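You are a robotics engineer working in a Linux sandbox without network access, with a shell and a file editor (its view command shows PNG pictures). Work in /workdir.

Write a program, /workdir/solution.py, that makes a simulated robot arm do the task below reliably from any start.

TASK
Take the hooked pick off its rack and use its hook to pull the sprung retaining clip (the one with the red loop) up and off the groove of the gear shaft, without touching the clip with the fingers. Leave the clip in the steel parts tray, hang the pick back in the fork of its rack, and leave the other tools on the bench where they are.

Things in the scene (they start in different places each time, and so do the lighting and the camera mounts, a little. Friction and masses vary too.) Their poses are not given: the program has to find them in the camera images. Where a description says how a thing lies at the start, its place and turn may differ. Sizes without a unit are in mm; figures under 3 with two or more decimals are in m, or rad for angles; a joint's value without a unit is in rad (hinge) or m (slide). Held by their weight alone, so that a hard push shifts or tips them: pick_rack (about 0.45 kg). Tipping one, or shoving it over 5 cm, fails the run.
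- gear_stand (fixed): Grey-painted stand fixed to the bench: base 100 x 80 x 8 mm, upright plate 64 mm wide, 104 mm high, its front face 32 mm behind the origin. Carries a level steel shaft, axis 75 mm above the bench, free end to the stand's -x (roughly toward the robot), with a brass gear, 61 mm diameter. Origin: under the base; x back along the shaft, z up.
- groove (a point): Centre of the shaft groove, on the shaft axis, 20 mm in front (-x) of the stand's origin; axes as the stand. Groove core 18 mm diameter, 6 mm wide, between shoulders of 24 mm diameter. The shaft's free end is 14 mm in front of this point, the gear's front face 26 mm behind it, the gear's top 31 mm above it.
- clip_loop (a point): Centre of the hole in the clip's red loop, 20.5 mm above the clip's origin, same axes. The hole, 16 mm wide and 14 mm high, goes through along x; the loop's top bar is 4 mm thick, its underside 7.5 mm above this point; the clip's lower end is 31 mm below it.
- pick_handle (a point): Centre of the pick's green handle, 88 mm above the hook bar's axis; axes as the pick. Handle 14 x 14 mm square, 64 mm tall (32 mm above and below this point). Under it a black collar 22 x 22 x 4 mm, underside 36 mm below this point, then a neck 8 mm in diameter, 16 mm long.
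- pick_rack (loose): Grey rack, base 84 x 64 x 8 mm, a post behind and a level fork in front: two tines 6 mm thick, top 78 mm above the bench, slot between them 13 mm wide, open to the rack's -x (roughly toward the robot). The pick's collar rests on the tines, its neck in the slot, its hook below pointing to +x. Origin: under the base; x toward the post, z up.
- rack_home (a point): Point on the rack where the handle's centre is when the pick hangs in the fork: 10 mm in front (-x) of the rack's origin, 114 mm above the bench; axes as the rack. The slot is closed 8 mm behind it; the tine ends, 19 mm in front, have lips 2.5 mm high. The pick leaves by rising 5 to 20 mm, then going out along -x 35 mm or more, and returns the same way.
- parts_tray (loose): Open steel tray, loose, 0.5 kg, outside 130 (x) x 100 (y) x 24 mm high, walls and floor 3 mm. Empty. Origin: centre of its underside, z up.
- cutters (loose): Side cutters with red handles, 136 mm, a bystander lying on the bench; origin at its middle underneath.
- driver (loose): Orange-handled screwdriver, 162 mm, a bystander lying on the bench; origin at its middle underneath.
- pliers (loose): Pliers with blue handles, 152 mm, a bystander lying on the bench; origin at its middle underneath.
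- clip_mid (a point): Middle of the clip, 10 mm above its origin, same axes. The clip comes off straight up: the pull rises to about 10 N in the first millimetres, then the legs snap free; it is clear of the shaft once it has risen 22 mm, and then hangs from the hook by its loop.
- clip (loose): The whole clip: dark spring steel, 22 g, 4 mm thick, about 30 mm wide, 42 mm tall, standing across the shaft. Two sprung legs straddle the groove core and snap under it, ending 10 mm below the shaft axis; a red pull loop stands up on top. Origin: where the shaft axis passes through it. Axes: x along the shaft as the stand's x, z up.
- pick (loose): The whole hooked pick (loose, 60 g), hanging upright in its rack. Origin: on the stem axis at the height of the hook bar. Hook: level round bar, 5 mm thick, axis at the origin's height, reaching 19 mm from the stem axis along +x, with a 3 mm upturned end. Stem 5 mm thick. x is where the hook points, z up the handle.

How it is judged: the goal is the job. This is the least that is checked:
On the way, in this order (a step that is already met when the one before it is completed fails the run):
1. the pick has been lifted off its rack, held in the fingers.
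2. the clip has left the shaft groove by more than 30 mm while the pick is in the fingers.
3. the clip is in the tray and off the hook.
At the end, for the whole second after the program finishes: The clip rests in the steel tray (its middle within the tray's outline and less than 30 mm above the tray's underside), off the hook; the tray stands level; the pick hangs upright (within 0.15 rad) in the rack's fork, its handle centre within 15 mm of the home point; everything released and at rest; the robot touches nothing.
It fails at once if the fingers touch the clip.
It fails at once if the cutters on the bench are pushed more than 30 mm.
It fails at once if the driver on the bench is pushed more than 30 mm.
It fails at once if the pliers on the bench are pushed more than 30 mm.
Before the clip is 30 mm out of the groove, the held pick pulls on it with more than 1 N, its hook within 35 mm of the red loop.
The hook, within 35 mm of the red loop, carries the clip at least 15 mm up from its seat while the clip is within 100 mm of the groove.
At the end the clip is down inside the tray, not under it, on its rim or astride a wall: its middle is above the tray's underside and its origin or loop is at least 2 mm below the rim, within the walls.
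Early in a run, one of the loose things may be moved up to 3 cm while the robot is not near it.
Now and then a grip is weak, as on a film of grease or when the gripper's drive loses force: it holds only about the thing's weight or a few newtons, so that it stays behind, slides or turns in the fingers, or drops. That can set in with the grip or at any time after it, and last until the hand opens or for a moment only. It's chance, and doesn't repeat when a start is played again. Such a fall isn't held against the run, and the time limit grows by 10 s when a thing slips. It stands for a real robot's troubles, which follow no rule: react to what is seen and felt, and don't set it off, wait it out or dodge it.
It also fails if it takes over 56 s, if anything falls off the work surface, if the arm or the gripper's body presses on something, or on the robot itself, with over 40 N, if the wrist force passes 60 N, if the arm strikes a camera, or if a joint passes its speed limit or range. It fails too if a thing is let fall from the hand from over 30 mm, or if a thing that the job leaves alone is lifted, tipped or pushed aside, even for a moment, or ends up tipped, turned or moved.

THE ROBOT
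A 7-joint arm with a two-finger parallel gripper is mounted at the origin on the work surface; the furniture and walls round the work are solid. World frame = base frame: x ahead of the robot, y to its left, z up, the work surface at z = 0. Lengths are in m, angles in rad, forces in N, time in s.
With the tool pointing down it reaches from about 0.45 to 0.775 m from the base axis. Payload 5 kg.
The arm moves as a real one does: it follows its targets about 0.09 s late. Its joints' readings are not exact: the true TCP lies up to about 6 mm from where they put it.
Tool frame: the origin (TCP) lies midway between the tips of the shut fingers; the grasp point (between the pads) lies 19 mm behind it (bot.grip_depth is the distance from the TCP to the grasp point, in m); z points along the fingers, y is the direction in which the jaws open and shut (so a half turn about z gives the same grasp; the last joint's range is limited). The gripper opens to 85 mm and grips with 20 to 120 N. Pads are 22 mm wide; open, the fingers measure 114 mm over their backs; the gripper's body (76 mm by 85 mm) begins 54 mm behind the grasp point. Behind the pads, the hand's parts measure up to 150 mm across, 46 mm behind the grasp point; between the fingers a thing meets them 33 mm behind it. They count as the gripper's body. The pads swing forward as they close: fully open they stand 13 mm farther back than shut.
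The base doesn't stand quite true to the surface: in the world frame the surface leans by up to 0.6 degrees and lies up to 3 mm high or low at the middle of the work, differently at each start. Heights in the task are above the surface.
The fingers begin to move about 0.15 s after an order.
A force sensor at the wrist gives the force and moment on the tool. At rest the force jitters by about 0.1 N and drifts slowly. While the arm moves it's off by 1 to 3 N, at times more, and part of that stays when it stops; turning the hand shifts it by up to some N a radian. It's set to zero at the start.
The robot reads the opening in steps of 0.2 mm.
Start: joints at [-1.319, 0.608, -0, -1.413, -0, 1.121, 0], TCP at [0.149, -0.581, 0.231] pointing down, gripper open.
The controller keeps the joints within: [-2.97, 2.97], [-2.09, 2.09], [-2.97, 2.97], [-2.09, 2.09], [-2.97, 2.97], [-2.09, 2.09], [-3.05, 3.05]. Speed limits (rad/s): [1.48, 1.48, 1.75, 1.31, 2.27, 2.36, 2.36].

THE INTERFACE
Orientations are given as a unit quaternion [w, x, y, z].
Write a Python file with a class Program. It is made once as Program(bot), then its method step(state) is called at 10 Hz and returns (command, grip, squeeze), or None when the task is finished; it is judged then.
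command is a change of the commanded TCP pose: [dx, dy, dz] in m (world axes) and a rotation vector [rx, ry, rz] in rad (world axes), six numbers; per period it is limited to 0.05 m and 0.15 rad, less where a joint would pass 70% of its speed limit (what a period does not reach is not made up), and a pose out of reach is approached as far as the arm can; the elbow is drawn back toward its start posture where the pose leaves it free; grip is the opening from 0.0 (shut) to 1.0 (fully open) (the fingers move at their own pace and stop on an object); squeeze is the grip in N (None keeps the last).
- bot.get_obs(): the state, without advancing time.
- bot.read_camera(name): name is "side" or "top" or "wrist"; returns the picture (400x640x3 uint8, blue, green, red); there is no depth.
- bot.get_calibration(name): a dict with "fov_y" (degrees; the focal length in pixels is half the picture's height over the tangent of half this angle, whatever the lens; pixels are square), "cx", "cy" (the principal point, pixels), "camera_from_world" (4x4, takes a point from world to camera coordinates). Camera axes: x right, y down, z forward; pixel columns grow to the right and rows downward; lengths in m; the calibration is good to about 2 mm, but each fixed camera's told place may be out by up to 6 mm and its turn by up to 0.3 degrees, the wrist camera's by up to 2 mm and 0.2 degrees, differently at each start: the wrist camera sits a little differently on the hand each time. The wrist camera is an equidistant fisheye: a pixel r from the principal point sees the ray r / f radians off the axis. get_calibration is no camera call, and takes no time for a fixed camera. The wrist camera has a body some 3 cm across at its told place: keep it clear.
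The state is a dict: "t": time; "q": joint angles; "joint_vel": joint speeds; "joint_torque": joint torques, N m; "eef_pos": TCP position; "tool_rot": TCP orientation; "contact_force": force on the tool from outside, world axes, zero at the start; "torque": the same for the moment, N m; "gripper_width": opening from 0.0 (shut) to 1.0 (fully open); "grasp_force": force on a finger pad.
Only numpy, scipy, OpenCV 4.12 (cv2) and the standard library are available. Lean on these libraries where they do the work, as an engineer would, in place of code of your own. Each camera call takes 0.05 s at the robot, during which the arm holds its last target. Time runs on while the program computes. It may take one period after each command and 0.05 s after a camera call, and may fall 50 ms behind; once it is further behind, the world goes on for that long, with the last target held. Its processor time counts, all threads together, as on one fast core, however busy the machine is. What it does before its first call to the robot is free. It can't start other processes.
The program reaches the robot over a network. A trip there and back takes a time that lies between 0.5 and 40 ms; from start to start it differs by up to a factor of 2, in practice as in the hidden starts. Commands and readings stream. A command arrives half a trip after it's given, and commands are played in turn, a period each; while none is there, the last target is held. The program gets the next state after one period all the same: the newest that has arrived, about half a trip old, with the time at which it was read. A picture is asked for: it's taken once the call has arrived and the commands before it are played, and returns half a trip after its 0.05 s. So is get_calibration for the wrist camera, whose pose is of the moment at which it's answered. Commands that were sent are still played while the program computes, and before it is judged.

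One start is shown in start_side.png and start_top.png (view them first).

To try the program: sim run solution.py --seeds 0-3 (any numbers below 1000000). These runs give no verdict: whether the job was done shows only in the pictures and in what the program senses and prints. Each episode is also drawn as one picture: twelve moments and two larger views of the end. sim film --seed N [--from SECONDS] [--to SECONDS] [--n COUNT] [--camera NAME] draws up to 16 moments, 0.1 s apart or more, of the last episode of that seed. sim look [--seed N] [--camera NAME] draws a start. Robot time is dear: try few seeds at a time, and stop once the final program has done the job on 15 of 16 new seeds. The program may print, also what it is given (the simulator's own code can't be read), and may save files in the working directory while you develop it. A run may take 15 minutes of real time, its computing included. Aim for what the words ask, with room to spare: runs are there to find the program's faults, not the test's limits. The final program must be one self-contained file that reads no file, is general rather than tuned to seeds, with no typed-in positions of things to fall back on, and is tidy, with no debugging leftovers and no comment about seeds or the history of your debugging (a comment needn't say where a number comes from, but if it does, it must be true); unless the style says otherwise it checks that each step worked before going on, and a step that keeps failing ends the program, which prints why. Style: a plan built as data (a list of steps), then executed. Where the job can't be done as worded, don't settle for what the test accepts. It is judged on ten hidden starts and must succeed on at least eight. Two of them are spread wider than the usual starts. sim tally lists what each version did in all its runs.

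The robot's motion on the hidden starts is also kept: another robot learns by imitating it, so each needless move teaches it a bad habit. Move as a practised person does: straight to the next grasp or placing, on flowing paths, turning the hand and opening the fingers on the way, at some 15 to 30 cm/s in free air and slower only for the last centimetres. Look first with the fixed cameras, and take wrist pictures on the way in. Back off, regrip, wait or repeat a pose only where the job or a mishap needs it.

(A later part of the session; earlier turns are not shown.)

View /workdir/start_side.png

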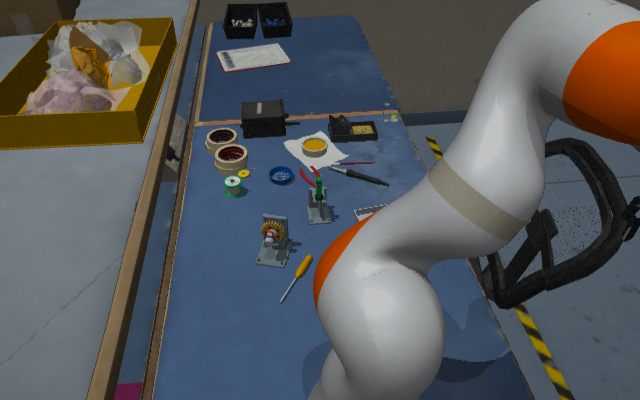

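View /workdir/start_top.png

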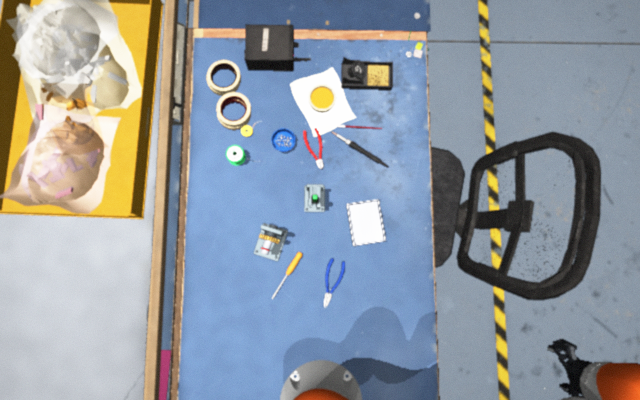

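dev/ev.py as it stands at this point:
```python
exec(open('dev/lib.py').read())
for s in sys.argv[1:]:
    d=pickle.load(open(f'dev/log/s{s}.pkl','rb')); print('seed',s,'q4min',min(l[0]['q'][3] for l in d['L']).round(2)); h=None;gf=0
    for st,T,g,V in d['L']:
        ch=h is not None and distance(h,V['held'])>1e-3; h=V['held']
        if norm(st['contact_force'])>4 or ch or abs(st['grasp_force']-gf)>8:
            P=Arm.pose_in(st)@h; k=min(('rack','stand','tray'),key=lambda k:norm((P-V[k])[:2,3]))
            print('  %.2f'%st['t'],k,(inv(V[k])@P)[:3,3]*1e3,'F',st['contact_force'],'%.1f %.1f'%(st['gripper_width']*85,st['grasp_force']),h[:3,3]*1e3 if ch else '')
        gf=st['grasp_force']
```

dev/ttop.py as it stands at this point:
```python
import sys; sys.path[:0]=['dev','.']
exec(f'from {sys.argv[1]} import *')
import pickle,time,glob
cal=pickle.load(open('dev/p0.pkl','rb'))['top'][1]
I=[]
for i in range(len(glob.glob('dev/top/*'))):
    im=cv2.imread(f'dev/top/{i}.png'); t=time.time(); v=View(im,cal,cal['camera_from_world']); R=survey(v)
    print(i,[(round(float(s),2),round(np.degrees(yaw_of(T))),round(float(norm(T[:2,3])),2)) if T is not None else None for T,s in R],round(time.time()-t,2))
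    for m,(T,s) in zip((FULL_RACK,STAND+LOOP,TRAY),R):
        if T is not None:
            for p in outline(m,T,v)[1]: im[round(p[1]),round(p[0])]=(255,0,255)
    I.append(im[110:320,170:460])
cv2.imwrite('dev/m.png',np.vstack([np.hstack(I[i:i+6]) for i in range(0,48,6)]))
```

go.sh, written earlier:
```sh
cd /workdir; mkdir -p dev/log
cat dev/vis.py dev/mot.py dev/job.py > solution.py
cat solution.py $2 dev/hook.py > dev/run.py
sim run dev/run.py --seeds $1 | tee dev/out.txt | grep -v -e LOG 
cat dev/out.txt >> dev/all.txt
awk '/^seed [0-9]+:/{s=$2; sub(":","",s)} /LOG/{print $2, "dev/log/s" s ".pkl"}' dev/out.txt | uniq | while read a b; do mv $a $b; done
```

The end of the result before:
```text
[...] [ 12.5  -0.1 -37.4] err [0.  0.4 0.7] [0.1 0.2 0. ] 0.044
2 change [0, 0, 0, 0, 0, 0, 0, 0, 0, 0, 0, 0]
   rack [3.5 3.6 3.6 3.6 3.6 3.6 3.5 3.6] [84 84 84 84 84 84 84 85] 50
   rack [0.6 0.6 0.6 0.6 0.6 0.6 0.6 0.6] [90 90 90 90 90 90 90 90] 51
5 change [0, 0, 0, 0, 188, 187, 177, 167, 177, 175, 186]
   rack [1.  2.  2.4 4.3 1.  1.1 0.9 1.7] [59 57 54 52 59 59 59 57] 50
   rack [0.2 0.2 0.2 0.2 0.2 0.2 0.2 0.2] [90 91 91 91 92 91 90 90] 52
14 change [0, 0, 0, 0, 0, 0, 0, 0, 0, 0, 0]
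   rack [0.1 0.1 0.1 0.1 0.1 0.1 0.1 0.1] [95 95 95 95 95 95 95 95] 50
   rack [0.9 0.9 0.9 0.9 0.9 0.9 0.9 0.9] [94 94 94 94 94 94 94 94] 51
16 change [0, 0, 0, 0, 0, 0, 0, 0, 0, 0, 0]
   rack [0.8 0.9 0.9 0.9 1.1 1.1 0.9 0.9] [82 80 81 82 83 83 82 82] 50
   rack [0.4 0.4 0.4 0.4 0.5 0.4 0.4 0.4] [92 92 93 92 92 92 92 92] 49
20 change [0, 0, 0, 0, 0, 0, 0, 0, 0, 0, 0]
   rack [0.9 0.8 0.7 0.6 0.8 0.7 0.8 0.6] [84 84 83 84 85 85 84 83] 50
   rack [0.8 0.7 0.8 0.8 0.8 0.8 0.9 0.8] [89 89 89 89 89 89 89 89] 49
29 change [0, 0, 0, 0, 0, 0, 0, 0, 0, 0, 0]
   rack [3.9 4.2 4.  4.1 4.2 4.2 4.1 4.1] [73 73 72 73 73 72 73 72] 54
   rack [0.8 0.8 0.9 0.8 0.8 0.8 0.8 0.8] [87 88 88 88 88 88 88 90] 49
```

```bash
cd /workdir; python3 - <<'E'
v=open('dev/vis.py').read()
open('dev/vis.py','w').write('''"""Pulls the retaining clip off the gear shaft with the hooked pick and lays it in the tray.

The top camera finds the rack, the stand and the tray. Wrist pictures taken on the way refine
their poses, and the pick's place in the fingers, by fitting outline models to colour borders.
The job is a list of steps with a table of remedies: see Program.plan().
"""
'''+v)
E
cat > dev/fa.py <<'E'

class Program(Program):
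    n=Counter()
    def pick_at(s,t,o):
        if t=='tray' and 20<o[2,3]*1e3<30 and s.n['w']<2: s.n['w']+=1; o=shift(12)@o
        return super().pick_at(t,o)
E
bash dev/go.sh 25 dev/fa.py | grep -v 'see '; python3 dev/ev.py 25; python3 dev/ttop.py solution | awk '{print $2,$5,$8}' | tr -d '[(,' | sort -n | head -3; cat solution.py | sed -n 1,420p
```

```bash
cd /workdir; sed -n '421,$p' solution.py
```

```text
seed 25: ran (23.44 s, 0.2 s of it while the program computed)
  peaks (forces smoothed over 0.04 s; joint_speed as a share of its limit): {'wrist_N': 15.54, 'joint_speed': 0.43}
  printed:
       held [ 0.6  0.9 -0. ] [-0.1 -0.2  0.3]
       held [ 0.1  0.2 -2.7] [ 0.1 -0.1  0. ]
    At 12.2 s, trying to lay the clip down: the clip stayed on the hook.
    At 14.8 s, trying to lay the clip down: the way was blocked (5 N).
    Done: the clip is in the tray and the pick hangs in its rack.
seed 25 drawn, picture: /workdir/pics/film_19_25.png
1 run
seed 25 q4min -1.86
  2.26 rack [-24.2 -55.1  99. ] F [-2.4 -3.3  1.1] 45.1 0.0 
  3.67 rack [-9.4  0.9 26. ] F [-0.7  0.6  4.1] 12.9 77.8 [ 0.5 -1.  75.7]
  5.87 stand [-60.9  -3.7 120. ] F [-0.   2.   2.1] 13.5 32.9 
  5.97 stand [-58.   -0.5 110.4] F [0.3 1.1 0.8] 13.9 11.0 
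  7.53 stand [-29.    0.  101.8] F [-0.3  0.2 -3.3] 12.9 78.5 
  7.62 stand [-29.4   0.1 103.9] F [  0.   -0.2 -15.1] 12.9 77.9 
  7.72 stand [-29.5   0.1 106.2] F [  0.3   0.3 -15.5] 12.9 78.0 
  7.83 stand [-29.4   0.1 108.8] F [  0.   -0.4 -10.2] 12.9 78.2 
  7.92 stand [-29.    0.3 108.5] F [-0.6 -0.2 -0.5] 12.9 79.4 [ 0.6 -1.2 78.5]
  14.57 tray [-35.    0.   26.3] F [-0.4  0.8  5. ] 12.9 80.0 
  14.67 tray [-35.1   0.   25.9] F [-0.5  0.3  6.2] 12.9 80.9 
  21.07 rack [-10.7  -1.2  30.6] F [-0.2  0.2 -0.1] 12.9 82.2 [ 0. -0. 75.]
  21.27 rack [-10.6  -1.2  30.5] F [-0.5  0.2  0.8] 17.5 0.0 
0.74 0.89 1.0
0.76 0.81 1.0
0.77 0.87 1.0
"""Pulls the retaining clip off the gear shaft with the hooked pick and lays it in the tray.

The top camera finds the rack, the stand and the tray. Wrist pictures taken on the way refine
their poses, and the pick's place in the fingers, by fitting outline models to colour borders.
The job is a list of steps with a table of remedies: see Program.plan().
"""
from collections import Counter, namedtuple
from contextlib import suppress
from itertools import product

import cv2
import numpy as np
from scipy.optimize import least_squares
from scipy.spatial.transform import Rotation

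MM = 1e-3

# ---------------------------------------------------------------- poses


def pose(position=(0, 0, 0), rotvec=(0, 0, 0)):
    T = np.eye(4)
    T[:3, :3] = cv2.Rodrigues(np.array(rotvec, float))[0]
    T[:3, 3] = position
    return T


def shift(x=0, y=0, z=0):
    """A translation given in mm."""
    return pose(np.array([x, y, z]) * MM)


def apply(T, points):
    return np.asarray(points) @ T[:3, :3].T + T[:3, 3]


def rotvec_of(R):
    return Rotation.from_matrix(R[:3, :3]).as_rotvec()


def yaw_of(T):
    return np.arctan2(T[1, 0], T[0, 0])


def distance(A, B):
    return norm(A[:3, 3] - B[:3, 3])


def unit(v):
    return v / (np.linalg.norm(v, axis=-1, keepdims=True) + 1e-12)


inv = np.linalg.inv
norm = np.linalg.norm

# ---------------------------------------------------------------- shapes
# A part is the convex hull of its corners, grown by a radius. PLAIN parts only hide others.

BENCH, GREY, GREEN, RED, BLACK, PLAIN = range(6)
Part = namedtuple("Part", "corners radius colour")


def box(x, y, z, colour, radius=1.5):
    spans = [(low + radius, high - radius) for low, high in (x, y, z)]
    return Part(np.array(list(product(*spans))) * MM, radius * MM, colour)


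def wire(points, radius, colour):
    return [Part(np.array(ends) * MM, radius * MM, colour) for ends in zip(points, points[1:])]


def disc(x, radius, colour):
    """A cylinder on the gear shaft's axis."""
    turn = np.linspace(0, 2 * np.pi, 16, endpoint=False)
    ring = [(end, radius * np.cos(a), 75 + radius * np.sin(a)) for end in x for a in turn]
    return Part(np.array(ring) * MM, 0, colour)


def placed(model, T):
    return [part._replace(corners=apply(T, part.corners)) for part in model]


HANDLE = [box((-7, 7), (-7, 7), (56, 120), GREEN, 3)]
COLLAR = [box((-11, 11), (-11, 11), (52, 56), BLACK, 0.5)]
PICK = HANDLE + COLLAR + wire([(0, 0, 50), (0, 0, 0), (19, 0, 0), (19, 0, 3)], 2.5, GREY)
HOME = shift(-10, 0, 26)             # the hanging pick, in the rack's frame
RACK = [box((-34, 50), (-32, 32), (0, 8), GREY, 2), box((31.5, 40), (-25.3, 25.3), (4, 78), GREY, 2),
        box((-2, 34), (-17.3, 17.3), (72, 78), GREY, 1),
        box((-29, 0), (6.5, 17.3), (72, 78), GREY, 1), box((-29, 0), (-17.3, -6.5), (72, 78), GREY, 1),
        box((-30, -26), (-18, 18), (72, 81), PLAIN, 0.5)]
FULL_RACK = RACK + placed(HANDLE + COLLAR, HOME)
HOLE = shift(-20, 0, 95.5)           # the seated loop's hole, in the stand's frame
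LOOP = wire([(-20, -10, 90), (-20, -10, 101), (-20, -5.5, 105),
             (-20, 5.5, 105), (-20, 10, 101), (-20, 10, 90)], 2, RED)
STAND = [box((-42.5, 57.5), (-40, 40), (0, 8), GREY, 2.5), box((32, 44), (-32, 32), (2, 104), GREY, 3),
         disc((-34, 6), 12, PLAIN), disc((6, 18), 31, PLAIN), disc((18, 32), 18, PLAIN),
         disc((44, 52), 15, PLAIN)]
TRAY = [box((-65, 65), (-50, 50), (0, 24), GREY, 0.5)]


# ---------------------------------------------------------------- vision

FINGER_LIGHT = 26                    # darker pixels may be the black fingers
REACH = (0.38, 0.85)                 # things are looked for between these distances from the base
WORK_AREA = np.array([(r * np.cos(a), r * np.sin(a), 0)
                      for r in np.linspace(*REACH, 20) for a in np.linspace(-0.5, 0.5, 25)])
ON_BENCH = np.array([0.02, 0.02, 0.0005, 0.001, 0.001, 0.3])   # spreads for fit()
UPRIGHT = np.array([0.02, 0.02, 0.01, 0.01, 0.01, 0.3])
GRIPPED = np.array([0.002, 0.002, 0.0003, 0.01, 0.02, 0.02])
SLIDING = np.array([0.0004, 0.0005, 0.01, 0.005, 0.1, 0.005])


class View:
    """A picture, split into colour channels that shadows hardly change, and its camera."""

    def __init__(self, image, calibration, camera_from_world, tool=None):
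        self.T, self.tool, self.fisheye = camera_from_world, tool, tool is not None
        self.size = np.array(image.shape[1::-1])
        self.focal = image.shape[0] / 2 / np.tan(np.radians(calibration["fov_y"]) / 2)
        self.centre = np.array([calibration["cx"], calibration["cy"]])
        image = np.float32(image)
        if self.fisheye:             # the black hand shows how much glare veils the picture
            image = np.maximum(image - np.float32(np.percentile(image[::8, ::8], 6, axis=(0, 1)) - 8), 0)
        b, g, r = cv2.split(image)
        self.light = light = cv2.max(cv2.max(b, g), r)
        ahead = apply(self.T, WORK_AREA)
        bench = sample(image, self.project(ahead[ahead[:, 2] > 0])[None])[0].astype(float)
        bench = np.median(unit(bench[bench[:, 0] > 1.15 * bench[:, 2] + 5]), axis=0)
        blue_share = (bench[1] - bench[2]) / (bench[0] - bench[2])
        greenness = g - blue_share * b - (1 - blue_share) * r      # zero for both grey and the bench
        self.channel = {GREY: np.minimum(r - b, 12), GREEN: greenness, RED: -greenness, BLACK: -light}
        self.mask = {GREY: b - r < 0.52 * (1 - bench[2] / bench[0]) * light + 1,   # all but bench blue
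                     GREEN: g - cv2.max(b, r) > 0.22 * light + 5,
                     RED: r - cv2.max(b, g) - abs(g - b) > 0.22 * light + 5,
                     BLACK: light < FINGER_LIGHT + 14}
        self.brass = (g - b > 0.25 * light + 5) & (r > g)

    def project(self, points):
        """Pixels of points in camera coordinates."""
        if not self.fisheye:
            return self.centre + self.focal * points[:, :2] / points[:, 2:]
        off_axis = np.hypot(points[:, 0], points[:, 1]) + 1e-12
        scale = self.focal * np.arctan2(off_axis, points[:, 2]) / off_axis
        return self.centre + points[:, :2] * scale[:, None]

    def pixel(self, point):
        return self.project(apply(self.T, [point]))[0]

    def point(self, pixel, height):
        """Where the pixel's ray is at the given height."""
        xy = (np.asarray(pixel) - self.centre) / self.focal
        ray = np.r_[unit(xy) * np.sin(norm(xy)), np.cos(norm(xy))] if self.fisheye else np.r_[xy, 1]
        camera = inv(self.T)
        ray = camera[:3, :3] @ ray
        return camera[:3, 3] + ray * (height - camera[2, 3]) / ray[2]


def draw(model, T, view):
    """The model's colour labels as the view would show them, far parts first."""
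    labels = np.zeros(view.light.shape, np.uint8)
    parts = [(apply(view.T @ T, part.corners), part) for part in model]
    turn = np.linspace(0, 2 * np.pi, 8, endpoint=False)
    ring = np.c_[np.cos(turn), np.sin(turn)]
    for corners, part in sorted(parts, key=lambda item: -norm(item[0].mean(0))):
        grown = ring * part.radius * view.focal / norm(corners.mean(0))
        pixels = (view.project(corners)[:, None] + grown).reshape(-1, 2)
        cv2.fillConvexPoly(labels, cv2.convexHull(np.int32(pixels * 16)), part.colour, shift=4)
    return labels


def sample(picture, pixels, interpolation=cv2.INTER_NEAREST):
    picture = picture.view(np.uint8) if picture.dtype == bool else picture
    return cv2.remap(picture, np.float32(pixels), None, interpolation, borderMode=cv2.BORDER_REPLICATE)


def outline(model, T, view):
    """Model points on the visible colour borders, their pixels, outward normals and colours."""
    to_camera = view.T @ T
    points, normals, colours = [], [], []
    for part in model:
        corners = apply(to_camera, part.corners)
        if part.colour == PLAIN or corners[:, 2].min() < 0.01:
            continue
        hull = cv2.convexHull(np.float32(corners[:, :2] / corners[:, 2:]), returnPoints=False).ravel()
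        a, b = corners[hull], corners[np.roll(hull, -1)]
        outward = unit(np.cross(b, a))
        counts = (norm(unit(a) - unit(b), axis=1) * view.focal / 2.5 + 0.5).astype(int)
        edge = np.repeat(np.arange(len(a)), counts)
        along = (np.arange(len(edge)) - (np.cumsum(counts) - counts)[edge] + 0.5) / counts[edge]
        points.append(a[edge] + along[:, None] * (b - a)[edge] + part.radius * outward[edge])
        normals.append(outward[edge])
        colours += [part.colour] * len(edge)
    if not colours:
        return np.zeros((0, 3)), np.zeros((0, 2)), np.zeros((0, 2)), np.zeros(0, int)
    points, normals, colours = np.vstack(points), np.vstack(normals), np.array(colours)
    pixels = view.project(points)
    normals = unit(view.project(points + 1e-4 * normals) - pixels)
    across = pixels[:, None] + np.array([-1.5, 2, 3.5])[:, None] * normals[:, None]
    labels = sample(draw(model, T, view), across)
    beyond = np.where((colours == GREY)[:, None], labels[:, 1:] == BENCH, labels[:, 1:] != colours[:, None])
    seen = (labels[:, 0] == colours) & beyond.all(1) & ((pixels > 3) & (pixels < view.size - 4)).all(1)
    if view.tool is not None:
        x, y, z = apply(inv(view.T @ view.tool), points).T / MM
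        seen &= ~((abs(x) < 14) & (abs(y) > 4) & (abs(y) < 12) & (z > -40) & (z < 12))   # against the pads
    return apply(inv(to_camera), points[seen]), pixels[seen], normals[seen], colours[seen]


def match_edges(model, T, view, reach):
    """Pairs outline points with the nearest border of their colour within reach pixels."""
    points, pixels, normals, colours = outline(model, T, view)
    steps = np.arange(-reach - 2, reach + 2.1, 0.5)
    offsets = np.full(len(points), np.nan)
    for colour in set(colours):
        rows = np.flatnonzero(colours == colour)
        across = pixels[rows, None] + steps[:, None] * normals[rows, None]
        inside = sample(view.mask[colour], across) > 0
        level = sample(view.channel[colour], across, cv2.INTER_LINEAR)
        lit = sample(view.light, across) > FINGER_LIGHT
        border = inside[:, :-8] & inside[:, 4:-4] & ~inside[:, 5:-3] & ~inside[:, 8:]
        border &= level[:, :-8] > level[:, 8:] + (15 if colour == BLACK else 5)
        if colour in (GREY, RED):
            border &= lit[:, :-8] & lit[:, 8:]
        nearest = np.where(border, abs(steps[4:-4]), np.inf).argmin(1)
        ramp = np.take_along_axis(level, nearest[:, None] + np.arange(9), 1)
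        ramp = np.clip((ramp - ramp[:, -1:]) / np.maximum(ramp[:, :1] - ramp[:, -1:], 1), -0.2, 1.2)
        offsets[rows] = np.where(border.any(1), steps[nearest] + np.trapezoid(ramp, dx=0.5), np.nan)
    found = np.isfinite(offsets)
    return points[found], (pixels + offsets[:, None] * normals)[found], normals[found], len(points)


def fit(model, guess, view, spread, reaches):
    """Refines a pose; spread is how far each of its six coordinates is expected to be from the guess.

    Returns the pose and the share of the outline that lies on borders in the picture.
    """
    def moved(x):
        return guess @ pose(x[:3] * spread[:3], x[3:] * spread[3:])

    def misfit(x):
        return ((view.project(apply(view.T @ moved(x), points)) - pixels) * normals).sum(1)

    x = np.zeros(6)
    for reach in reaches:
        points, pixels, normals, count = match_edges(model, moved(x), view, reach)
        if len(points) < 12:
            return guess, 0.0
        for _ in range(2):
            error = misfit(x)
            weight = 1 / np.hypot(1, error / max(reach / 5, 1.5 * np.median(abs(error))))
            x = least_squares(lambda x: np.r_[weight * misfit(x), x], x, method="lm", ftol=0.02).x
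    return moved(x), np.count_nonzero(abs(misfit(x)) < 1) / count


def best_fit(model, guesses, view, spread, reaches):
    return max((fit(model, guess, view, spread, reaches) for guess in guesses),
               key=lambda found: found[1], default=(None, 0.0))


def blobs(mask, least_area):
    _, _, stats, centres = cv2.connectedComponentsWithStats(np.uint8(mask))
    return centres[1:][stats[1:, cv2.CC_STAT_AREA] >= least_area]


def search(model, view, mask, anchor):
    """Finds a thing in an overview, where a blob of the mask shows its anchor point (mm)."""
    guesses = []
    for centre in blobs(mask, 3):
        spot = view.point(centre, anchor[2] * MM)
        if not (REACH[0] < norm(spot[:2]) < REACH[1] and abs(spot[1]) < 1.2 * spot[0]):
            continue
        turned = [pose(spot, (0, 0, yaw)) @ inv(shift(*anchor)) for yaw in np.radians(range(-80, 81, 16))]
        guesses += sorted(turned, key=lambda T: -len(match_edges(model, T, view, 2)[0]))[:2]
    return best_fit(model, guesses, view, ON_BENCH, (4, 2, 2))


def survey(view):
    """The rack, the stand and the tray in the top view, each with its share of matching outline."""
    pixel = norm(view.point(view.centre, 0) - view.point(view.centre + (1, 0), 0))

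    def square(side):
        return np.ones((int(side * MM / pixel) | 1,) * 2, np.uint8)

    grey = cv2.medianBlur(np.uint8(view.mask[GREY]), 3)
    by_gear = cv2.dilate(np.uint8(view.brass), square(80)) > 0
    return (search(FULL_RACK, view, view.mask[GREEN], (-10, 0, 130)),
            search(STAND + LOOP, view, view.mask[RED] & by_gear, (-20, 0, 103)),
            search(TRAY, view, cv2.distanceTransform(grey, cv2.DIST_L2, 5) * pixel > 45 * MM, (0, 0, 12)))


def find_near(model, guess, view):
    """Finds a thing that may have been moved some centimetres from the guess."""
    found = fit(model, guess, view, UPRIGHT, (9, 4, 2))
    shape = np.uint8(draw(model, guess, view) > 0)
    x, y, w, h = cv2.boundingRect(cv2.dilate(shape, np.ones((17, 17))))
    if found[1] > 0.75 or w == 0:
        return found
    margin = 60
    seen = np.pad(np.float32(np.where(view.light > FINGER_LIGHT, view.mask[GREY], 0.5)), margin, constant_values=0.5)
    unlike = cv2.matchTemplate(seen[y:y + h + 2 * margin, x:x + w + 2 * margin],
                               np.float32(shape[y:y + h, x:x + w]), cv2.TM_SQDIFF)
    middle = apply(guess, np.mean([part.corners.mean(0) for part in model[:2]], axis=0))
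    moved = view.point(view.pixel(middle) + cv2.minMaxLoc(unlike)[2] - margin, middle[2]) - middle
    guesses = [pose(moved) @ guess @ pose(rotvec=(0, 0, turn)) for turn in (0, -0.25, 0.25)]
    return max(found, best_fit(model, guesses, view, UPRIGHT, (9, 4, 2)), key=lambda found: found[1])


def overlap(model, T, view, colour):
    """The share of the model's pixels of that colour that have it in the picture."""
    expected = draw(model, T, view) == colour
    return np.count_nonzero(expected & view.mask[colour]) / max(np.count_nonzero(expected), 1)


def red_within(part, T, view):
    """The middle of the red pixels that the part would cover, or None if there are hardly any."""
    pixels = np.argwhere((draw([part], T, view) > 0) & view.mask[RED])
    return pixels.mean(0)[::-1] if len(pixels) > 40 else None


def handle_pixels(view):
    """What is green between and below the fingers."""
    return view.mask[GREEN] & (draw([box((-35, 35), (-11, 11), (-55, 65), GREEN)], view.tool, view) > 0)


def find_held(view, held, spread):
    """The pick's pose in the tool's frame, or None; it can slide along and turn between the pads."""
    pivot, green = shift(z=-19), handle_pixels(view)

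    def refine(guess):
        at_pads = pose((0, 0, (inv(guess) @ pivot)[2, 3]))
        T, share = fit(placed(PICK, inv(at_pads)), view.tool @ guess @ at_pads, view, spread, (10, 5, 2))
        return inv(view.tool) @ T @ inv(at_pads), share

    def likeness(guess):
        expected = draw(HANDLE, view.tool @ guess, view) == GREEN
        return np.count_nonzero(expected & green) / max(np.count_nonzero(expected | green), 1)

    guesses = [held]
    if spread is SLIDING:
        moved = [pivot @ pose(rotvec=(0, turn, 0)) @ inv(pivot) @ held @ shift(z=-slide)
                 for turn in np.linspace(-0.5, 0.5, 9) for slide in range(-6, 49, 6)]
        guesses += sorted(moved, key=likeness)[-3:]
    found, _ = max(map(refine, guesses), key=lambda item: item[1] + 2 * likeness(item[0]))
    return found if likeness(found) > 0.5 else None


# ---------------------------------------------------------------- motion

PERIOD = 0.1
FAST, MEDIUM, SLOW = 0.30, 0.15, 0.04        # m/s
ACCELERATION = 0.7                   # m/s^2
TURN_RATE = 0.9                      # rad/s
JOINT_RATE = 0.8                     # rad/s, under the rate at which the controller cuts a command
LEVERS = np.array([1, 0.6, 1, 0.1, 0.1, 0.1])   # metres per unit of each coordinate of to_polar()
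DOWN = pose(rotvec=(np.pi, 0, 0))


class Setback(Exception):
    """A step did not work."""


class Blocked(Setback):
    """The hand or the pick ran into something."""

    def __init__(self, load):
        super().__init__(f"the way was blocked ({norm(load):.0f} N)")
        self.load = load


class Slipped(Setback):
    """The pick moved in the fingers."""


class Dropped(Setback):
    """The pick is neither in the fingers nor in its rack."""


class Askew(Setback):
    """The pick is on its rack but not at its place."""


class Lost(Setback):
    """A thing is where the program cannot get it."""


def to_polar(T):
    """Radius, bearing, height, and the hand's turn from that bearing, pitch and roll."""
    bearing = np.arctan2(T[1, 3], T[0, 3])
    hand = Rotation.from_matrix((pose(rotvec=(0, 0, -bearing)) @ T @ DOWN)[:3, :3])
    return np.r_[norm(T[:2, 3]), bearing, T[2, 3], hand.as_euler("ZYX")]


def from_polar(c):
    hand = Rotation.from_euler("ZYX", c[3:]).as_rotvec()
    return pose(rotvec=(0, 0, c[1])) @ pose((c[0], 0, c[2]), hand) @ DOWN


def wrist_of(T):
    """The wrist centre, seen from the shoulder, at a tool pose."""
    return apply(T, (0, 0, -0.3)) - (0, 0, 0.36)


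def reachable(thing, held):
    """The tool pose for a held thing's pose; it leans outward where the elbow cannot fold enough."""
    lean = max(0, 0.425 - norm(wrist_of(thing @ inv(held)))) / (0.3 + held[2, 3])
    axis = unit(np.cross((0, 0, 1), thing[:3, 3]))
    return thing @ pose(rotvec=lean * axis @ thing[:3, :3]) @ inv(held)


def main_joints(T):
    """Roughly the base, shoulder and elbow angles at a tool pose."""
    wrist = wrist_of(T)
    bend = np.arccos(min(norm(wrist) / 0.82, 1))
    return np.array([np.arctan2(wrist[1], wrist[0]), np.arcsin(unit(wrist)[2]) + bend, 2 * bend])


class Stroke:
    """One move, at a steady speed between two smooth ramps, to a goal that may be updated."""

    def __init__(self, start, goal, speed):
        self.goal, end = goal, to_polar(goal())
```

```text
        change = end - start
        self.length = norm(change[:3] * (1, (start[0] + end[0]) / 2, 1))
        joints = abs(main_joints(from_polar(end)) - main_joints(from_polar(start))).max()
        steady = max(self.length / speed, norm(change[3:]) / TURN_RATE, joints / JOINT_RATE,
                     np.sqrt(self.length / ACCELERATION), PERIOD)
        self.steady, self.ramp = steady, min(steady, max(0.2, self.length / steady / ACCELERATION))
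        self.time = 0.0

    @property
    def progress(self):
        def ramped(t):
            u = np.clip(t / self.ramp, 0, 1)
            return self.ramp * (u ** 3 - u ** 4 / 2) + max(t - self.ramp, 0)
        return (ramped(self.time) - ramped(self.time - self.steady)) / self.steady

    def within(self, millimetres):
        return (1 - self.progress) * max(self.length, MM) <= millimetres * MM + 1e-9


class Arm:
    """Motions are generators that yield one command per period."""

    def __init__(self, bot):
        self.bot = bot
        self.state = bot.get_obs()
        self.target = self.tool
        self.recent = np.tile(to_polar(self.target), (4, 1))
        self.halt()
        self.grip, self.guard, self.force_offset, self.load = 1.0, np.inf, np.zeros(3), np.zeros(3)
        self.holding = False
        self.lens = bot.get_calibration("wrist")
        self.camera_from_tool = self.lens["camera_from_world"] @ self.tool

    @staticmethod
    def pose_in(state):
        return pose(state["eef_pos"], Rotation.from_quat(state["tool_rot"], scalar_first=True).as_rotvec())

    @property
    def tool(self):
        return self.pose_in(self.state)

    def sense(self, state):
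        """Takes a new state; load is the force on the tool without the sensor's wandering offset."""
        self.state = state
        self.load = state["contact_force"] - self.force_offset
        self.force_offset += np.clip(0.2 * self.load, -0.1, 0.1)
        # A free arm that is outside the span of its last targets has had a command cut short.
        here = to_polar(self.tool)
        lost = here - np.clip(here, self.recent.min(0), self.recent.max(0))
        if norm(lost * LEVERS) > 0.8 * MM and norm(self.load) < 3:
            self.recent += lost
            self.target = from_polar(self.recent[-1])

    @property
    def opening(self):
        """In mm."""
        return 85 * self.state["gripper_width"]

    def look(self):
        """A wrist picture, placed where the tool was when it was taken."""
        before = self.bot.get_obs()
        image = self.bot.read_camera("wrist")
        after = self.bot.get_obs()
        start, end = self.pose_in(before), self.pose_in(after)
        part = np.clip(1 - 0.05 / max(after["t"] - before["t"], 0.05), 0, 1)
        change = inv(start) @ end
        tool = start @ pose(part * change[:3, 3], part * rotvec_of(change))
        return View(image, self.lens, self.camera_from_tool @ inv(tool), tool)

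    def command(self, T):
        change = np.r_[T[:3, 3] - self.target[:3, 3], rotvec_of(T @ inv(self.target))]
        self.target, self.recent = T, np.vstack([self.recent[1:], to_polar(T)])
        return change

    def halt(self):
        self.origin, self.strokes = to_polar(self.target), []

    @property
    def destination(self):
        return self.strokes[-1].goal() if self.strokes else self.target

    def path(self):
        """Where the overlapping strokes put the tool now."""
        corners = [self.origin] + [to_polar(stroke.goal()) for stroke in self.strokes]
        return self.origin + np.array([stroke.progress for stroke in self.strokes]) @ np.diff(corners, axis=0)

    def move(self, goal, speed=FAST, until=0, guard=12):
        """Adds a stroke to the tool pose goal() and follows it until so many mm are left.

        What is left blends into the next move. A change of force of over guard N stops the arm.
        """
        if all(stroke.within(0) for stroke in self.strokes):
            self.halt()
        self.strokes.append(Stroke(to_polar(self.destination), goal, speed))
        self.guard = guard
        yield from self.go_on(until)

    def go_on(self, until=0):
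        while True:
            jump = to_polar(self.target) - self.path()       # a new sighting is eased in
            size = norm(jump * LEVERS)
            if self.strokes[-1].within(until) and (until or size < 1e-6 and all(s.within(0) for s in self.strokes)):
                return
            if self.holding and self.opening < 6:
                raise Dropped("the pick fell out of the fingers")
            if norm(self.load) > self.guard:
                blocked = Blocked(self.load)
                yield self.command(pose(MM * unit(self.load)) @ self.tool)
                yield self.command(self.target)
                raise blocked
            for stroke in self.strokes:
                stroke.time += PERIOD
            jump *= max(0, 1 - np.clip(size / 2, 1.5 * MM, 8 * MM) / (size + 1e-12))
            yield self.command(from_polar(self.path() + jump))

    def set_opening(self, millimetres):
        self.grip = millimetres / 85

    def await_fingers(self, done):
        for _ in range(15):
            yield self.command(self.target)
            if done():
                return


# ---------------------------------------------------------------- the job
# Offsets are in mm and place the pick's origin, the foot of its stem.

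SQUEEZE = 80
OPEN = 45
GRASP = shift(z=75) @ DOWN           # the tool, in the pick's frame
HOVER = HOME @ shift(z=72)           # the fingertips are clear above the handle
TRAVEL = 128                         # height at which the hook clears the stand and the rack
CLIP_DROP = 36                       # how far the clip hangs below the hook
THREADED = -9                        # the stem's place in front of the loop when the hook is in
UNTHREADED = -36
RACK_FRONT = -49                     # where the hook is clear of the fork
LANDING = -40                        # where along the tray the clip's feet touch down
ABOVE_FLOOR = shift(LANDING - 14, 0, 41)     # the clip's feet are just clear of the tray's floor
TRIES = 4

Step = namedtuple("Step", "name action")


class Program:
    def __init__(self, bot):
        self.bot, self.arm = bot, Arm(bot)
        self.rack = self.stand = self.tray = None
        self.held = inv(GRASP)       # the pick, in the tool's frame
        self.gripped = self.held     # the same, just after the fingers closed
        self.handle = None           # the handle's pixels when that place was last measured
        self.hook_height = -1.5      # above the middle of the loop's hole while threading
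        self.tipping = -3.0          # adjusts how far the stem goes to tip the clip over
        self.commands = self.execute(*self.plan())

    def step(self, state):
        self.arm.sense(state)
        command = next(self.commands, None)
        return None if command is None else (command, self.arm.grip, SQUEEZE)

    def plan(self):
        """The steps, and for each kind of setback in a step the steps that take its place."""
        find = Step("find the things", self.find_things)
        reach = Step("reach for the pick", self.reach_pick)
        grasp = Step("grasp the pick", self.grasp_pick)
        lift = Step("lift the pick", self.lift_pick)
        draw_out = Step("draw the pick out of the fork", self.leave_fork)
        bring = Step("bring the hook to the loop", self.bring_hook)
        line_up = Step("line the hook up with the loop", self.line_up_hook)
        thread = Step("thread the loop", self.thread_loop)
        unthread = Step("back out of the loop", self.unthread_loop)
        pull = Step("pull the clip", self.pull_clip)
        lower = Step("bring the clip to the tray", self.bring_clip)
        lay = Step("lay the clip down", self.lay_clip)
        take_up = Step("take the clip up again", self.raise_clip)
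        withdraw = Step("take the hook out of the tray", self.leave_tray)
        bring_back = Step("bring the pick to the rack", self.bring_back)
        put_in = Step("put the pick in the fork", self.enter_fork)
        release = Step("let go of the pick", self.release_pick)
        leave = Step("leave the pick hanging", self.leave_pick)
        clear = Step("lift the pick clear", self.lift_clear)

        take = [grasp, lift, draw_out]
        free_clip = [bring, line_up, thread, pull]
        put_down = [lower, lay, withdraw]
        hang = [bring_back, put_in, release]
        steps = [find, reach, *take, *free_clip, *put_down, *hang, leave]
        remedies = {
            find: {Setback: [find]},
            reach: {Setback: [reach]},
            grasp: dict.fromkeys((Setback, Blocked, Dropped), [reach, grasp]),
            lift: {Slipped: [release, grasp, lift], Dropped: [reach, grasp, lift]},
            bring: {Slipped: [*hang, *take, bring], Blocked: [clear, bring]},
            line_up: {Setback: [bring, line_up], Blocked: [clear, bring, line_up]},
            thread: {Blocked: [line_up, thread]},
            pull: {Setback: free_clip, Slipped: [unthread, *hang, *take, *free_clip]},
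            lower: {Blocked: [clear, lower]},
            lay: dict.fromkeys((Setback, Blocked), [take_up, lay]),
            withdraw: {Setback: put_down},
            bring_back: {Setback: [bring_back], Blocked: [clear, bring_back]},
            put_in: {**dict.fromkeys((Setback, Blocked), [draw_out, bring_back, put_in]), Dropped: []},
            leave: {Askew: [*take, *hang, leave]},
        }
        return steps, remedies

    def execute(self, steps, remedies):
        failures = Counter()
        while steps:
            step, *steps = steps
            try:
                yield from step.action()
            except Setback as setback:
                self.arm.halt()
                failures[step] += 1
                remedy = remedies.get(step, {}).get(type(setback))
                if remedy is None or failures[step] >= TRIES:
                    print(f"Stopped: could not {step.name}: {setback}.")
                    return
                print(f"At {self.arm.state['t']:.1f} s, trying to {step.name}: {setback}.")
                steps = remedy + steps
        print("Done: the clip is in the tray and the pick hangs in its rack.")

    # ---- seeing

    def sight(self, thing, model, view, least=0.45):
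        """Updates a thing's pose if the view shows at least that share of its outline."""
        found, share = find_near(model, getattr(self, thing), view)
        if share > least:
            setattr(self, thing, found)
        return share > least

    def look_with_pick(self, just_gripped=False):
        """Takes a wrist picture and follows the pick's place in the fingers."""
        view = self.arm.look()
        handle = handle_pixels(view)
        if just_gripped or cv2.erode(np.uint8(handle ^ self.handle), np.ones((2, 3))).sum() > 12:
            held = find_held(view, self.held, GRIPPED if just_gripped else SLIDING)
            if held is None:
                raise Dropped("the pick is not in the fingers")
            self.held, self.handle = held, handle
        return view

    @property
    def slipped(self):
        return distance(self.held, self.gripped) > 3 * MM

    def look_at_rack(self):
        view = self.arm.look()
        if not self.sight("rack", FULL_RACK, view) or overlap(FULL_RACK, self.rack, view, GREEN) < 0.3:
            raise Setback("the pick is not seen hanging in its rack")
        return view

    def clip_on_hook(self, view):
        """How far along the hook the clip's loop is, in mm, or None."""
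        pick = view.tool @ self.held
        centre = red_within(box((-2, 18), (-16, 16), (0, 8), RED), pick, view)
        return None if centre is None else apply(inv(pick), view.point(centre, pick[2, 3] + 2 * MM))[0] / MM

    def clip_in_tray(self, view):
        return red_within(box((-62, 62), (-47, 47), (3, 8), RED), self.tray, view) is not None

    # ---- moving

    def pick_at(self, thing, offset):
        """A goal that puts the pick at an offset from the latest sighting of a thing."""
        return lambda: reachable(getattr(self, thing) @ offset, self.held)

    def hook_level(self, x):
        return self.pick_at("stand", HOLE @ shift(x, 0, self.hook_height))

    def open_hand(self):
        self.arm.halt()
        self.arm.set_opening(OPEN)
        self.arm.holding, self.held = False, inv(GRASP)

    def rise(self, height):
        """Takes the hook straight up to a height above the bench, unless it is on its way there."""
        tool = self.arm.destination
        lacking = height - (inv(self.stand) @ tool @ self.held)[2, 3] / MM
        if lacking > 12:
            yield from self.arm.move(lambda: shift(z=lacking) @ tool, until=20, guard=30)

    def carry(self, thing, x, height):
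        """Carries the pick over whatever is in the way, to a place on a thing's x axis."""
        goal = self.pick_at(thing, shift(x, 0, height))
        yield from self.rise(height)
        yield from self.arm.move(goal, until=15)

    # ---- the steps

    def find_things(self):
        calibration = self.bot.get_calibration("top")
        view = View(self.bot.read_camera("top"), calibration, calibration["camera_from_world"])
        for thing, (found, share) in zip(("rack", "stand", "tray"), survey(view)):
            if share < 0.4:
                raise Setback(f"the {thing} is not in the top view")
            setattr(self, thing, found)
        yield from ()

    def reach_pick(self):
        arm = self.arm
        self.open_hand()
        yield from arm.move(self.pick_at("rack", HOVER), until=70)
        self.sight("rack", FULL_RACK, arm.look())
        yield from arm.go_on(until=4)
        self.look_at_rack()

    def grasp_pick(self):
        arm = self.arm
        yield from arm.move(self.pick_at("rack", HOME), MEDIUM, until=2)
        arm.set_opening(0)
        yield from arm.go_on()
        yield from arm.await_fingers(lambda: arm.opening < 35)
        self.sight("rack", FULL_RACK, arm.look())
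        yield from arm.await_fingers(lambda: arm.opening < 15)
        if not 10 < arm.opening < 17:
            raise Setback("the fingers did not close on the handle")
        arm.holding = True
        self.held = inv(arm.tool) @ self.rack @ HOME
        self.look_with_pick(just_gripped=True)
        self.gripped = self.held

    def lift_pick(self):
        yield from self.arm.move(self.pick_at("rack", HOME @ shift(z=12)), MEDIUM, guard=25)
        self.look_with_pick()
        if self.slipped:
            raise Slipped("the pick stayed behind")

    def leave_fork(self):
        yield from self.arm.move(self.pick_at("rack", HOME @ shift(RACK_FRONT, 0, 14)), MEDIUM, until=8)

    def bring_hook(self):
        yield from self.carry("stand", UNTHREADED - 22, TRAVEL)
        self.sight("stand", STAND + LOOP, self.look_with_pick())
        if self.slipped:
            raise Slipped("the pick slid in the fingers")

    def line_up_hook(self):
        yield from self.arm.move(self.hook_level(UNTHREADED), MEDIUM)
        if not self.sight("stand", STAND + LOOP, self.look_with_pick()):
            raise Setback("the stand is not in the wrist view")

    def thread_loop(self):
        try:
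            yield from self.arm.move(self.hook_level(THREADED), SLOW, until=1, guard=4)
        except Blocked as blocked:
            self.hook_height += 1.5 * np.sign(blocked.load[2])
            raise

    def unthread_loop(self):
        for x in (THREADED, UNTHREADED):
            yield from self.arm.move(self.hook_level(x), SLOW, until=1, guard=25)
            self.look_with_pick()

    def lift_clear(self):
        tool = shift(z=35) @ self.arm.target
        yield from self.arm.move(lambda: tool, MEDIUM, until=5, guard=45)
        self.look_with_pick()

    def pull_clip(self):
        arm = self.arm
        yield from arm.move(self.pick_at("stand", HOLE @ shift(THREADED, 0, 17)), 0.025, until=1, guard=35)
        view = self.look_with_pick()
        risen = (inv(self.stand @ HOLE) @ view.tool @ self.held)[2, 3]
        if self.slipped and risen < 11 * MM and arm.load[2] > -7:
            raise Slipped("the pick slid in the fingers")
        top = shift(THREADED - 20, 0, TRAVEL + CLIP_DROP)
        yield from arm.move(self.pick_at("stand", top), MEDIUM, until=8, guard=35)
        view = self.look_with_pick()
        if overlap(LOOP, self.stand, view, RED) > 0.55:
            raise Setback("the clip is still in its groove")
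        self.sight("tray", TRAY, view, least=0.7)

    def bring_clip(self):
        yield from self.carry("tray", LANDING - 10, TRAVEL + CLIP_DROP)
        yield from self.arm.move(self.pick_at("tray", ABOVE_FLOOR), 0.2, until=95, guard=8)
        self.sight("tray", TRAY, self.look_with_pick())
        yield from self.arm.go_on(until=1)

    def lay_clip(self):
        """Sets the clip on its feet, tips it forward with the stem, and ducks the hook out of the loop."""
        view = self.look_with_pick()
        if not self.sight("tray", TRAY, view):
            raise Lost("the tray is not under the hook")
        along = self.clip_on_hook(view)
        if along is None:
            return
        tipped = LANDING + np.clip(along, 5, 15) + self.tipping
        try:
            yield from self.arm.move(self.pick_at("tray", shift(tipped, 0, 28.5)), SLOW, guard=5)
            yield from self.arm.move(self.pick_at("tray", shift(tipped - 2, 0, 23.5)), 0.02, guard=5)
        except Blocked:              # the clip stayed upright under the hook
            self.tipping += 2
            raise
        if self.clip_on_hook(self.look_with_pick()) is not None:
            self.tipping -= 3
            raise Setback("the clip stayed on the hook")

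    def raise_clip(self):
        yield from self.arm.move(self.pick_at("tray", ABOVE_FLOOR), SLOW, guard=45)

    def leave_tray(self):
        yield from self.rise(TRAVEL)
        view = self.look_with_pick()
        if self.clip_on_hook(view) is not None:
            raise Setback("the clip came up with the hook")
        if not self.clip_in_tray(view):
            raise Lost("the clip is neither on the hook nor in the tray")

    def bring_back(self):
        yield from self.carry("rack", RACK_FRONT - 13, TRAVEL)
        yield from self.arm.move(self.pick_at("rack", HOME @ shift(RACK_FRONT, 0, 13)), 0.25, until=3)
        known = self.rack @ HOME
        if not self.sight("rack", RACK, self.look_with_pick()):
            raise Setback("the rack is not in the wrist view")
        self.rack = pose((0, 0, (known - self.rack @ HOME)[2, 3])) @ self.rack   # height as seen at the grasp

    def enter_fork(self):
        yield from self.arm.move(self.pick_at("rack", HOME @ shift(z=10)), 0.08, until=1, guard=3.5)
        view = self.look_with_pick()
        rack, share = find_near(RACK, self.rack, view)
        pick = inv((rack if share > 0.45 else self.rack) @ HOME) @ self.arm.target @ self.held
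        if norm(apply(pick, (0, 0, 50 * MM))[:2]) > 4 * MM:
            raise Setback("its neck is not in the slot")

    def release_pick(self):
        arm = self.arm
        with suppress(Blocked, Dropped):     # either way the collar is on the fork
            yield from arm.move(self.pick_at("rack", HOME @ shift(z=1)), SLOW, guard=5)
        self.open_hand()
        yield from arm.await_fingers(lambda: arm.opening > 20)

    def leave_pick(self):
        yield from self.arm.move(self.pick_at("rack", HOVER), 0.2)
        view = self.look_at_rack()
        if overlap(FULL_RACK, self.rack, view, GREEN) < 0.72:
            raise Askew("the pick is not properly in the fork")
```

```bash
cd /workdir; python3 - <<'E'
exec(open('dev/sub.py').read())
sub('dev/vis.py',
('def yaw_of(T):\n    return np.arctan2(T[1, 0], T[0, 0])\n\n\n',''),
('inv = np.linalg.inv\nnorm = np.linalg.norm\n\n',''),("np.linalg.norm(v","norm(v"),
('import numpy as np\n','import numpy as np\nfrom numpy.linalg import inv, norm\n'),
('''
    def square(side):
        return np.ones((int(side * MM / pixel) | 1,) * 2, np.uint8)

''',''),("square(80))","np.ones((int(80 * MM / pixel) | 1,) * 2))"),
('"""A picture, split into colour channels that shadows hardly change, and its camera."""','"""A picture split into colours, and its camera; tool is the tool\'s pose for a wrist picture."""'),
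("        border = inside[:, :-8]","        # Each window of nine samples is tested for a border at its middle.\n        border = inside[:, :-8]"))
sub('dev/mot.py',
('''    found = fit(model, guess, view, UPRIGHT, (9, 4, 2))
    shape''','''    corners = view.project(apply(view.T @ guess, np.vstack([part.corners for part in model])))
    if ((corners > 0) & (corners < view.size)).all(1).mean() < 0.8:
        return guess, 0.0
    found = fit(model, guess, view, UPRIGHT, (9, 4, 2))
    if found[1] > 0.75:
        return found
    shape'''),
('''    if found[1] > 0.75 or w == 0:
        return found
''',''),
('''    seen = np.pad(np.float32(np.where(view.light > FINGER_LIGHT, view.mask[GREY], 0.5)), margin, constant_values=0.5)
''','''    seen = np.where(view.light > FINGER_LIGHT, view.mask[GREY], 0.5)
    seen = np.pad(np.float32(seen), margin, constant_values=0.5)
'''),
("The pick is neither in the fingers nor in its rack.","The pick is no longer in the fingers."))
sub('dev/job.py',
("self.tipping = -3.0","self.tipping = -1.5"),("self.tipping -= 3","self.tipping -= 2"),
('''        if share > least:
            setattr(self, thing, found)
        return share > least
''','''        seen = share > least and distance(found, self.surveyed[thing]) < 65 * MM and abs(found[2, 3]) < 20 * MM
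        if seen:
            setattr(self, thing, found)
        return seen
'''),
("that share of its outline.","that share of it, at a likely place."),
("        self.held = inv(GRASP)  ","        self.surveyed = {}           # their poses in the top view\n        self.held = inv(GRASP)  "),
('''top view")
            setattr(self, thing, found)
''','''top view")
            setattr(self, thing, found)
            self.surveyed[thing] = found
'''),
('''        self.sight("tray", TRAY, view, least''','''        if self.clip_on_hook(view) is None:
            raise Lost("the clip is neither in its groove nor on the hook")
        self.sight("tray", TRAY, view, least'''))
E
cat dev/vis.py dev/mot.py dev/job.py > solution.py; md5sum solution.py
cat > dev/ends.py <<'E'
import sys,glob,cv2,numpy as np,os
T=[]
for s in sys.argv[1:]:
    im=cv2.imread(max(glob.glob(f'pics/film_*_{s}.png'),key=os.path.getmtime))
    t=np.hstack([cv2.resize(im[760:1010,20:580],None,fx=1.2,fy=1.2),cv2.resize(im[790:1000,770:1000],(328,300))]); cv2.putText(t,s,(5,22),0,.8,(0,255,255),2); T.append(t)
cv2.imwrite('dev/m.png',np.vstack([np.hstack(T[i:i+2]) for i in range(0,len(T),2)]))
E
sim run solution.py --seeds 1000-1003 | tee dev/val.txt | grep -v drawn; python3 dev/ends.py 1000 1001 1002 1003
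```

View /workdir/dev/m.png

```text
a732b740647fd9ebaab363872cbec9cb  solution.py
seed 1000: ran (18.8 s, 0.15 s of it while the program computed)
  peaks (forces smoothed over 0.04 s; joint_speed as a share of its limit): {'wrist_N': 15.9, 'joint_speed': 0.48}
  printed:
    Done: the clip is in the tray and the pick hangs in its rack.
seed 1001: ran (20.07 s, 0.07 s of it while the program computed)
  peaks (forces smoothed over 0.04 s; joint_speed as a share of its limit): {'wrist_N': 14.87, 'joint_speed': 0.63}
  printed:
    Done: the clip is in the tray and the pick hangs in its rack.
seed 1002: ran (19.31 s, 0.22 s of it while the program computed)
  peaks (forces smoothed over 0.04 s; joint_speed as a share of its limit): {'wrist_N': 14.69, 'joint_speed': 0.61}
  printed:
    Done: the clip is in the tray and the pick hangs in its rack.
seed 1003: ran (21.4 s, 0.08 s of it while the program computed)
  peaks (forces smoothed over 0.04 s; joint_speed as a share of its limit): {'wrist_N': 14.9, 'joint_speed': 0.66}
  printed:
    At 12.8 s, trying to lay the clip down: the clip stayed on the hook.
    Done: the clip is in the tray and the pick hangs in its rack.
4 run
```

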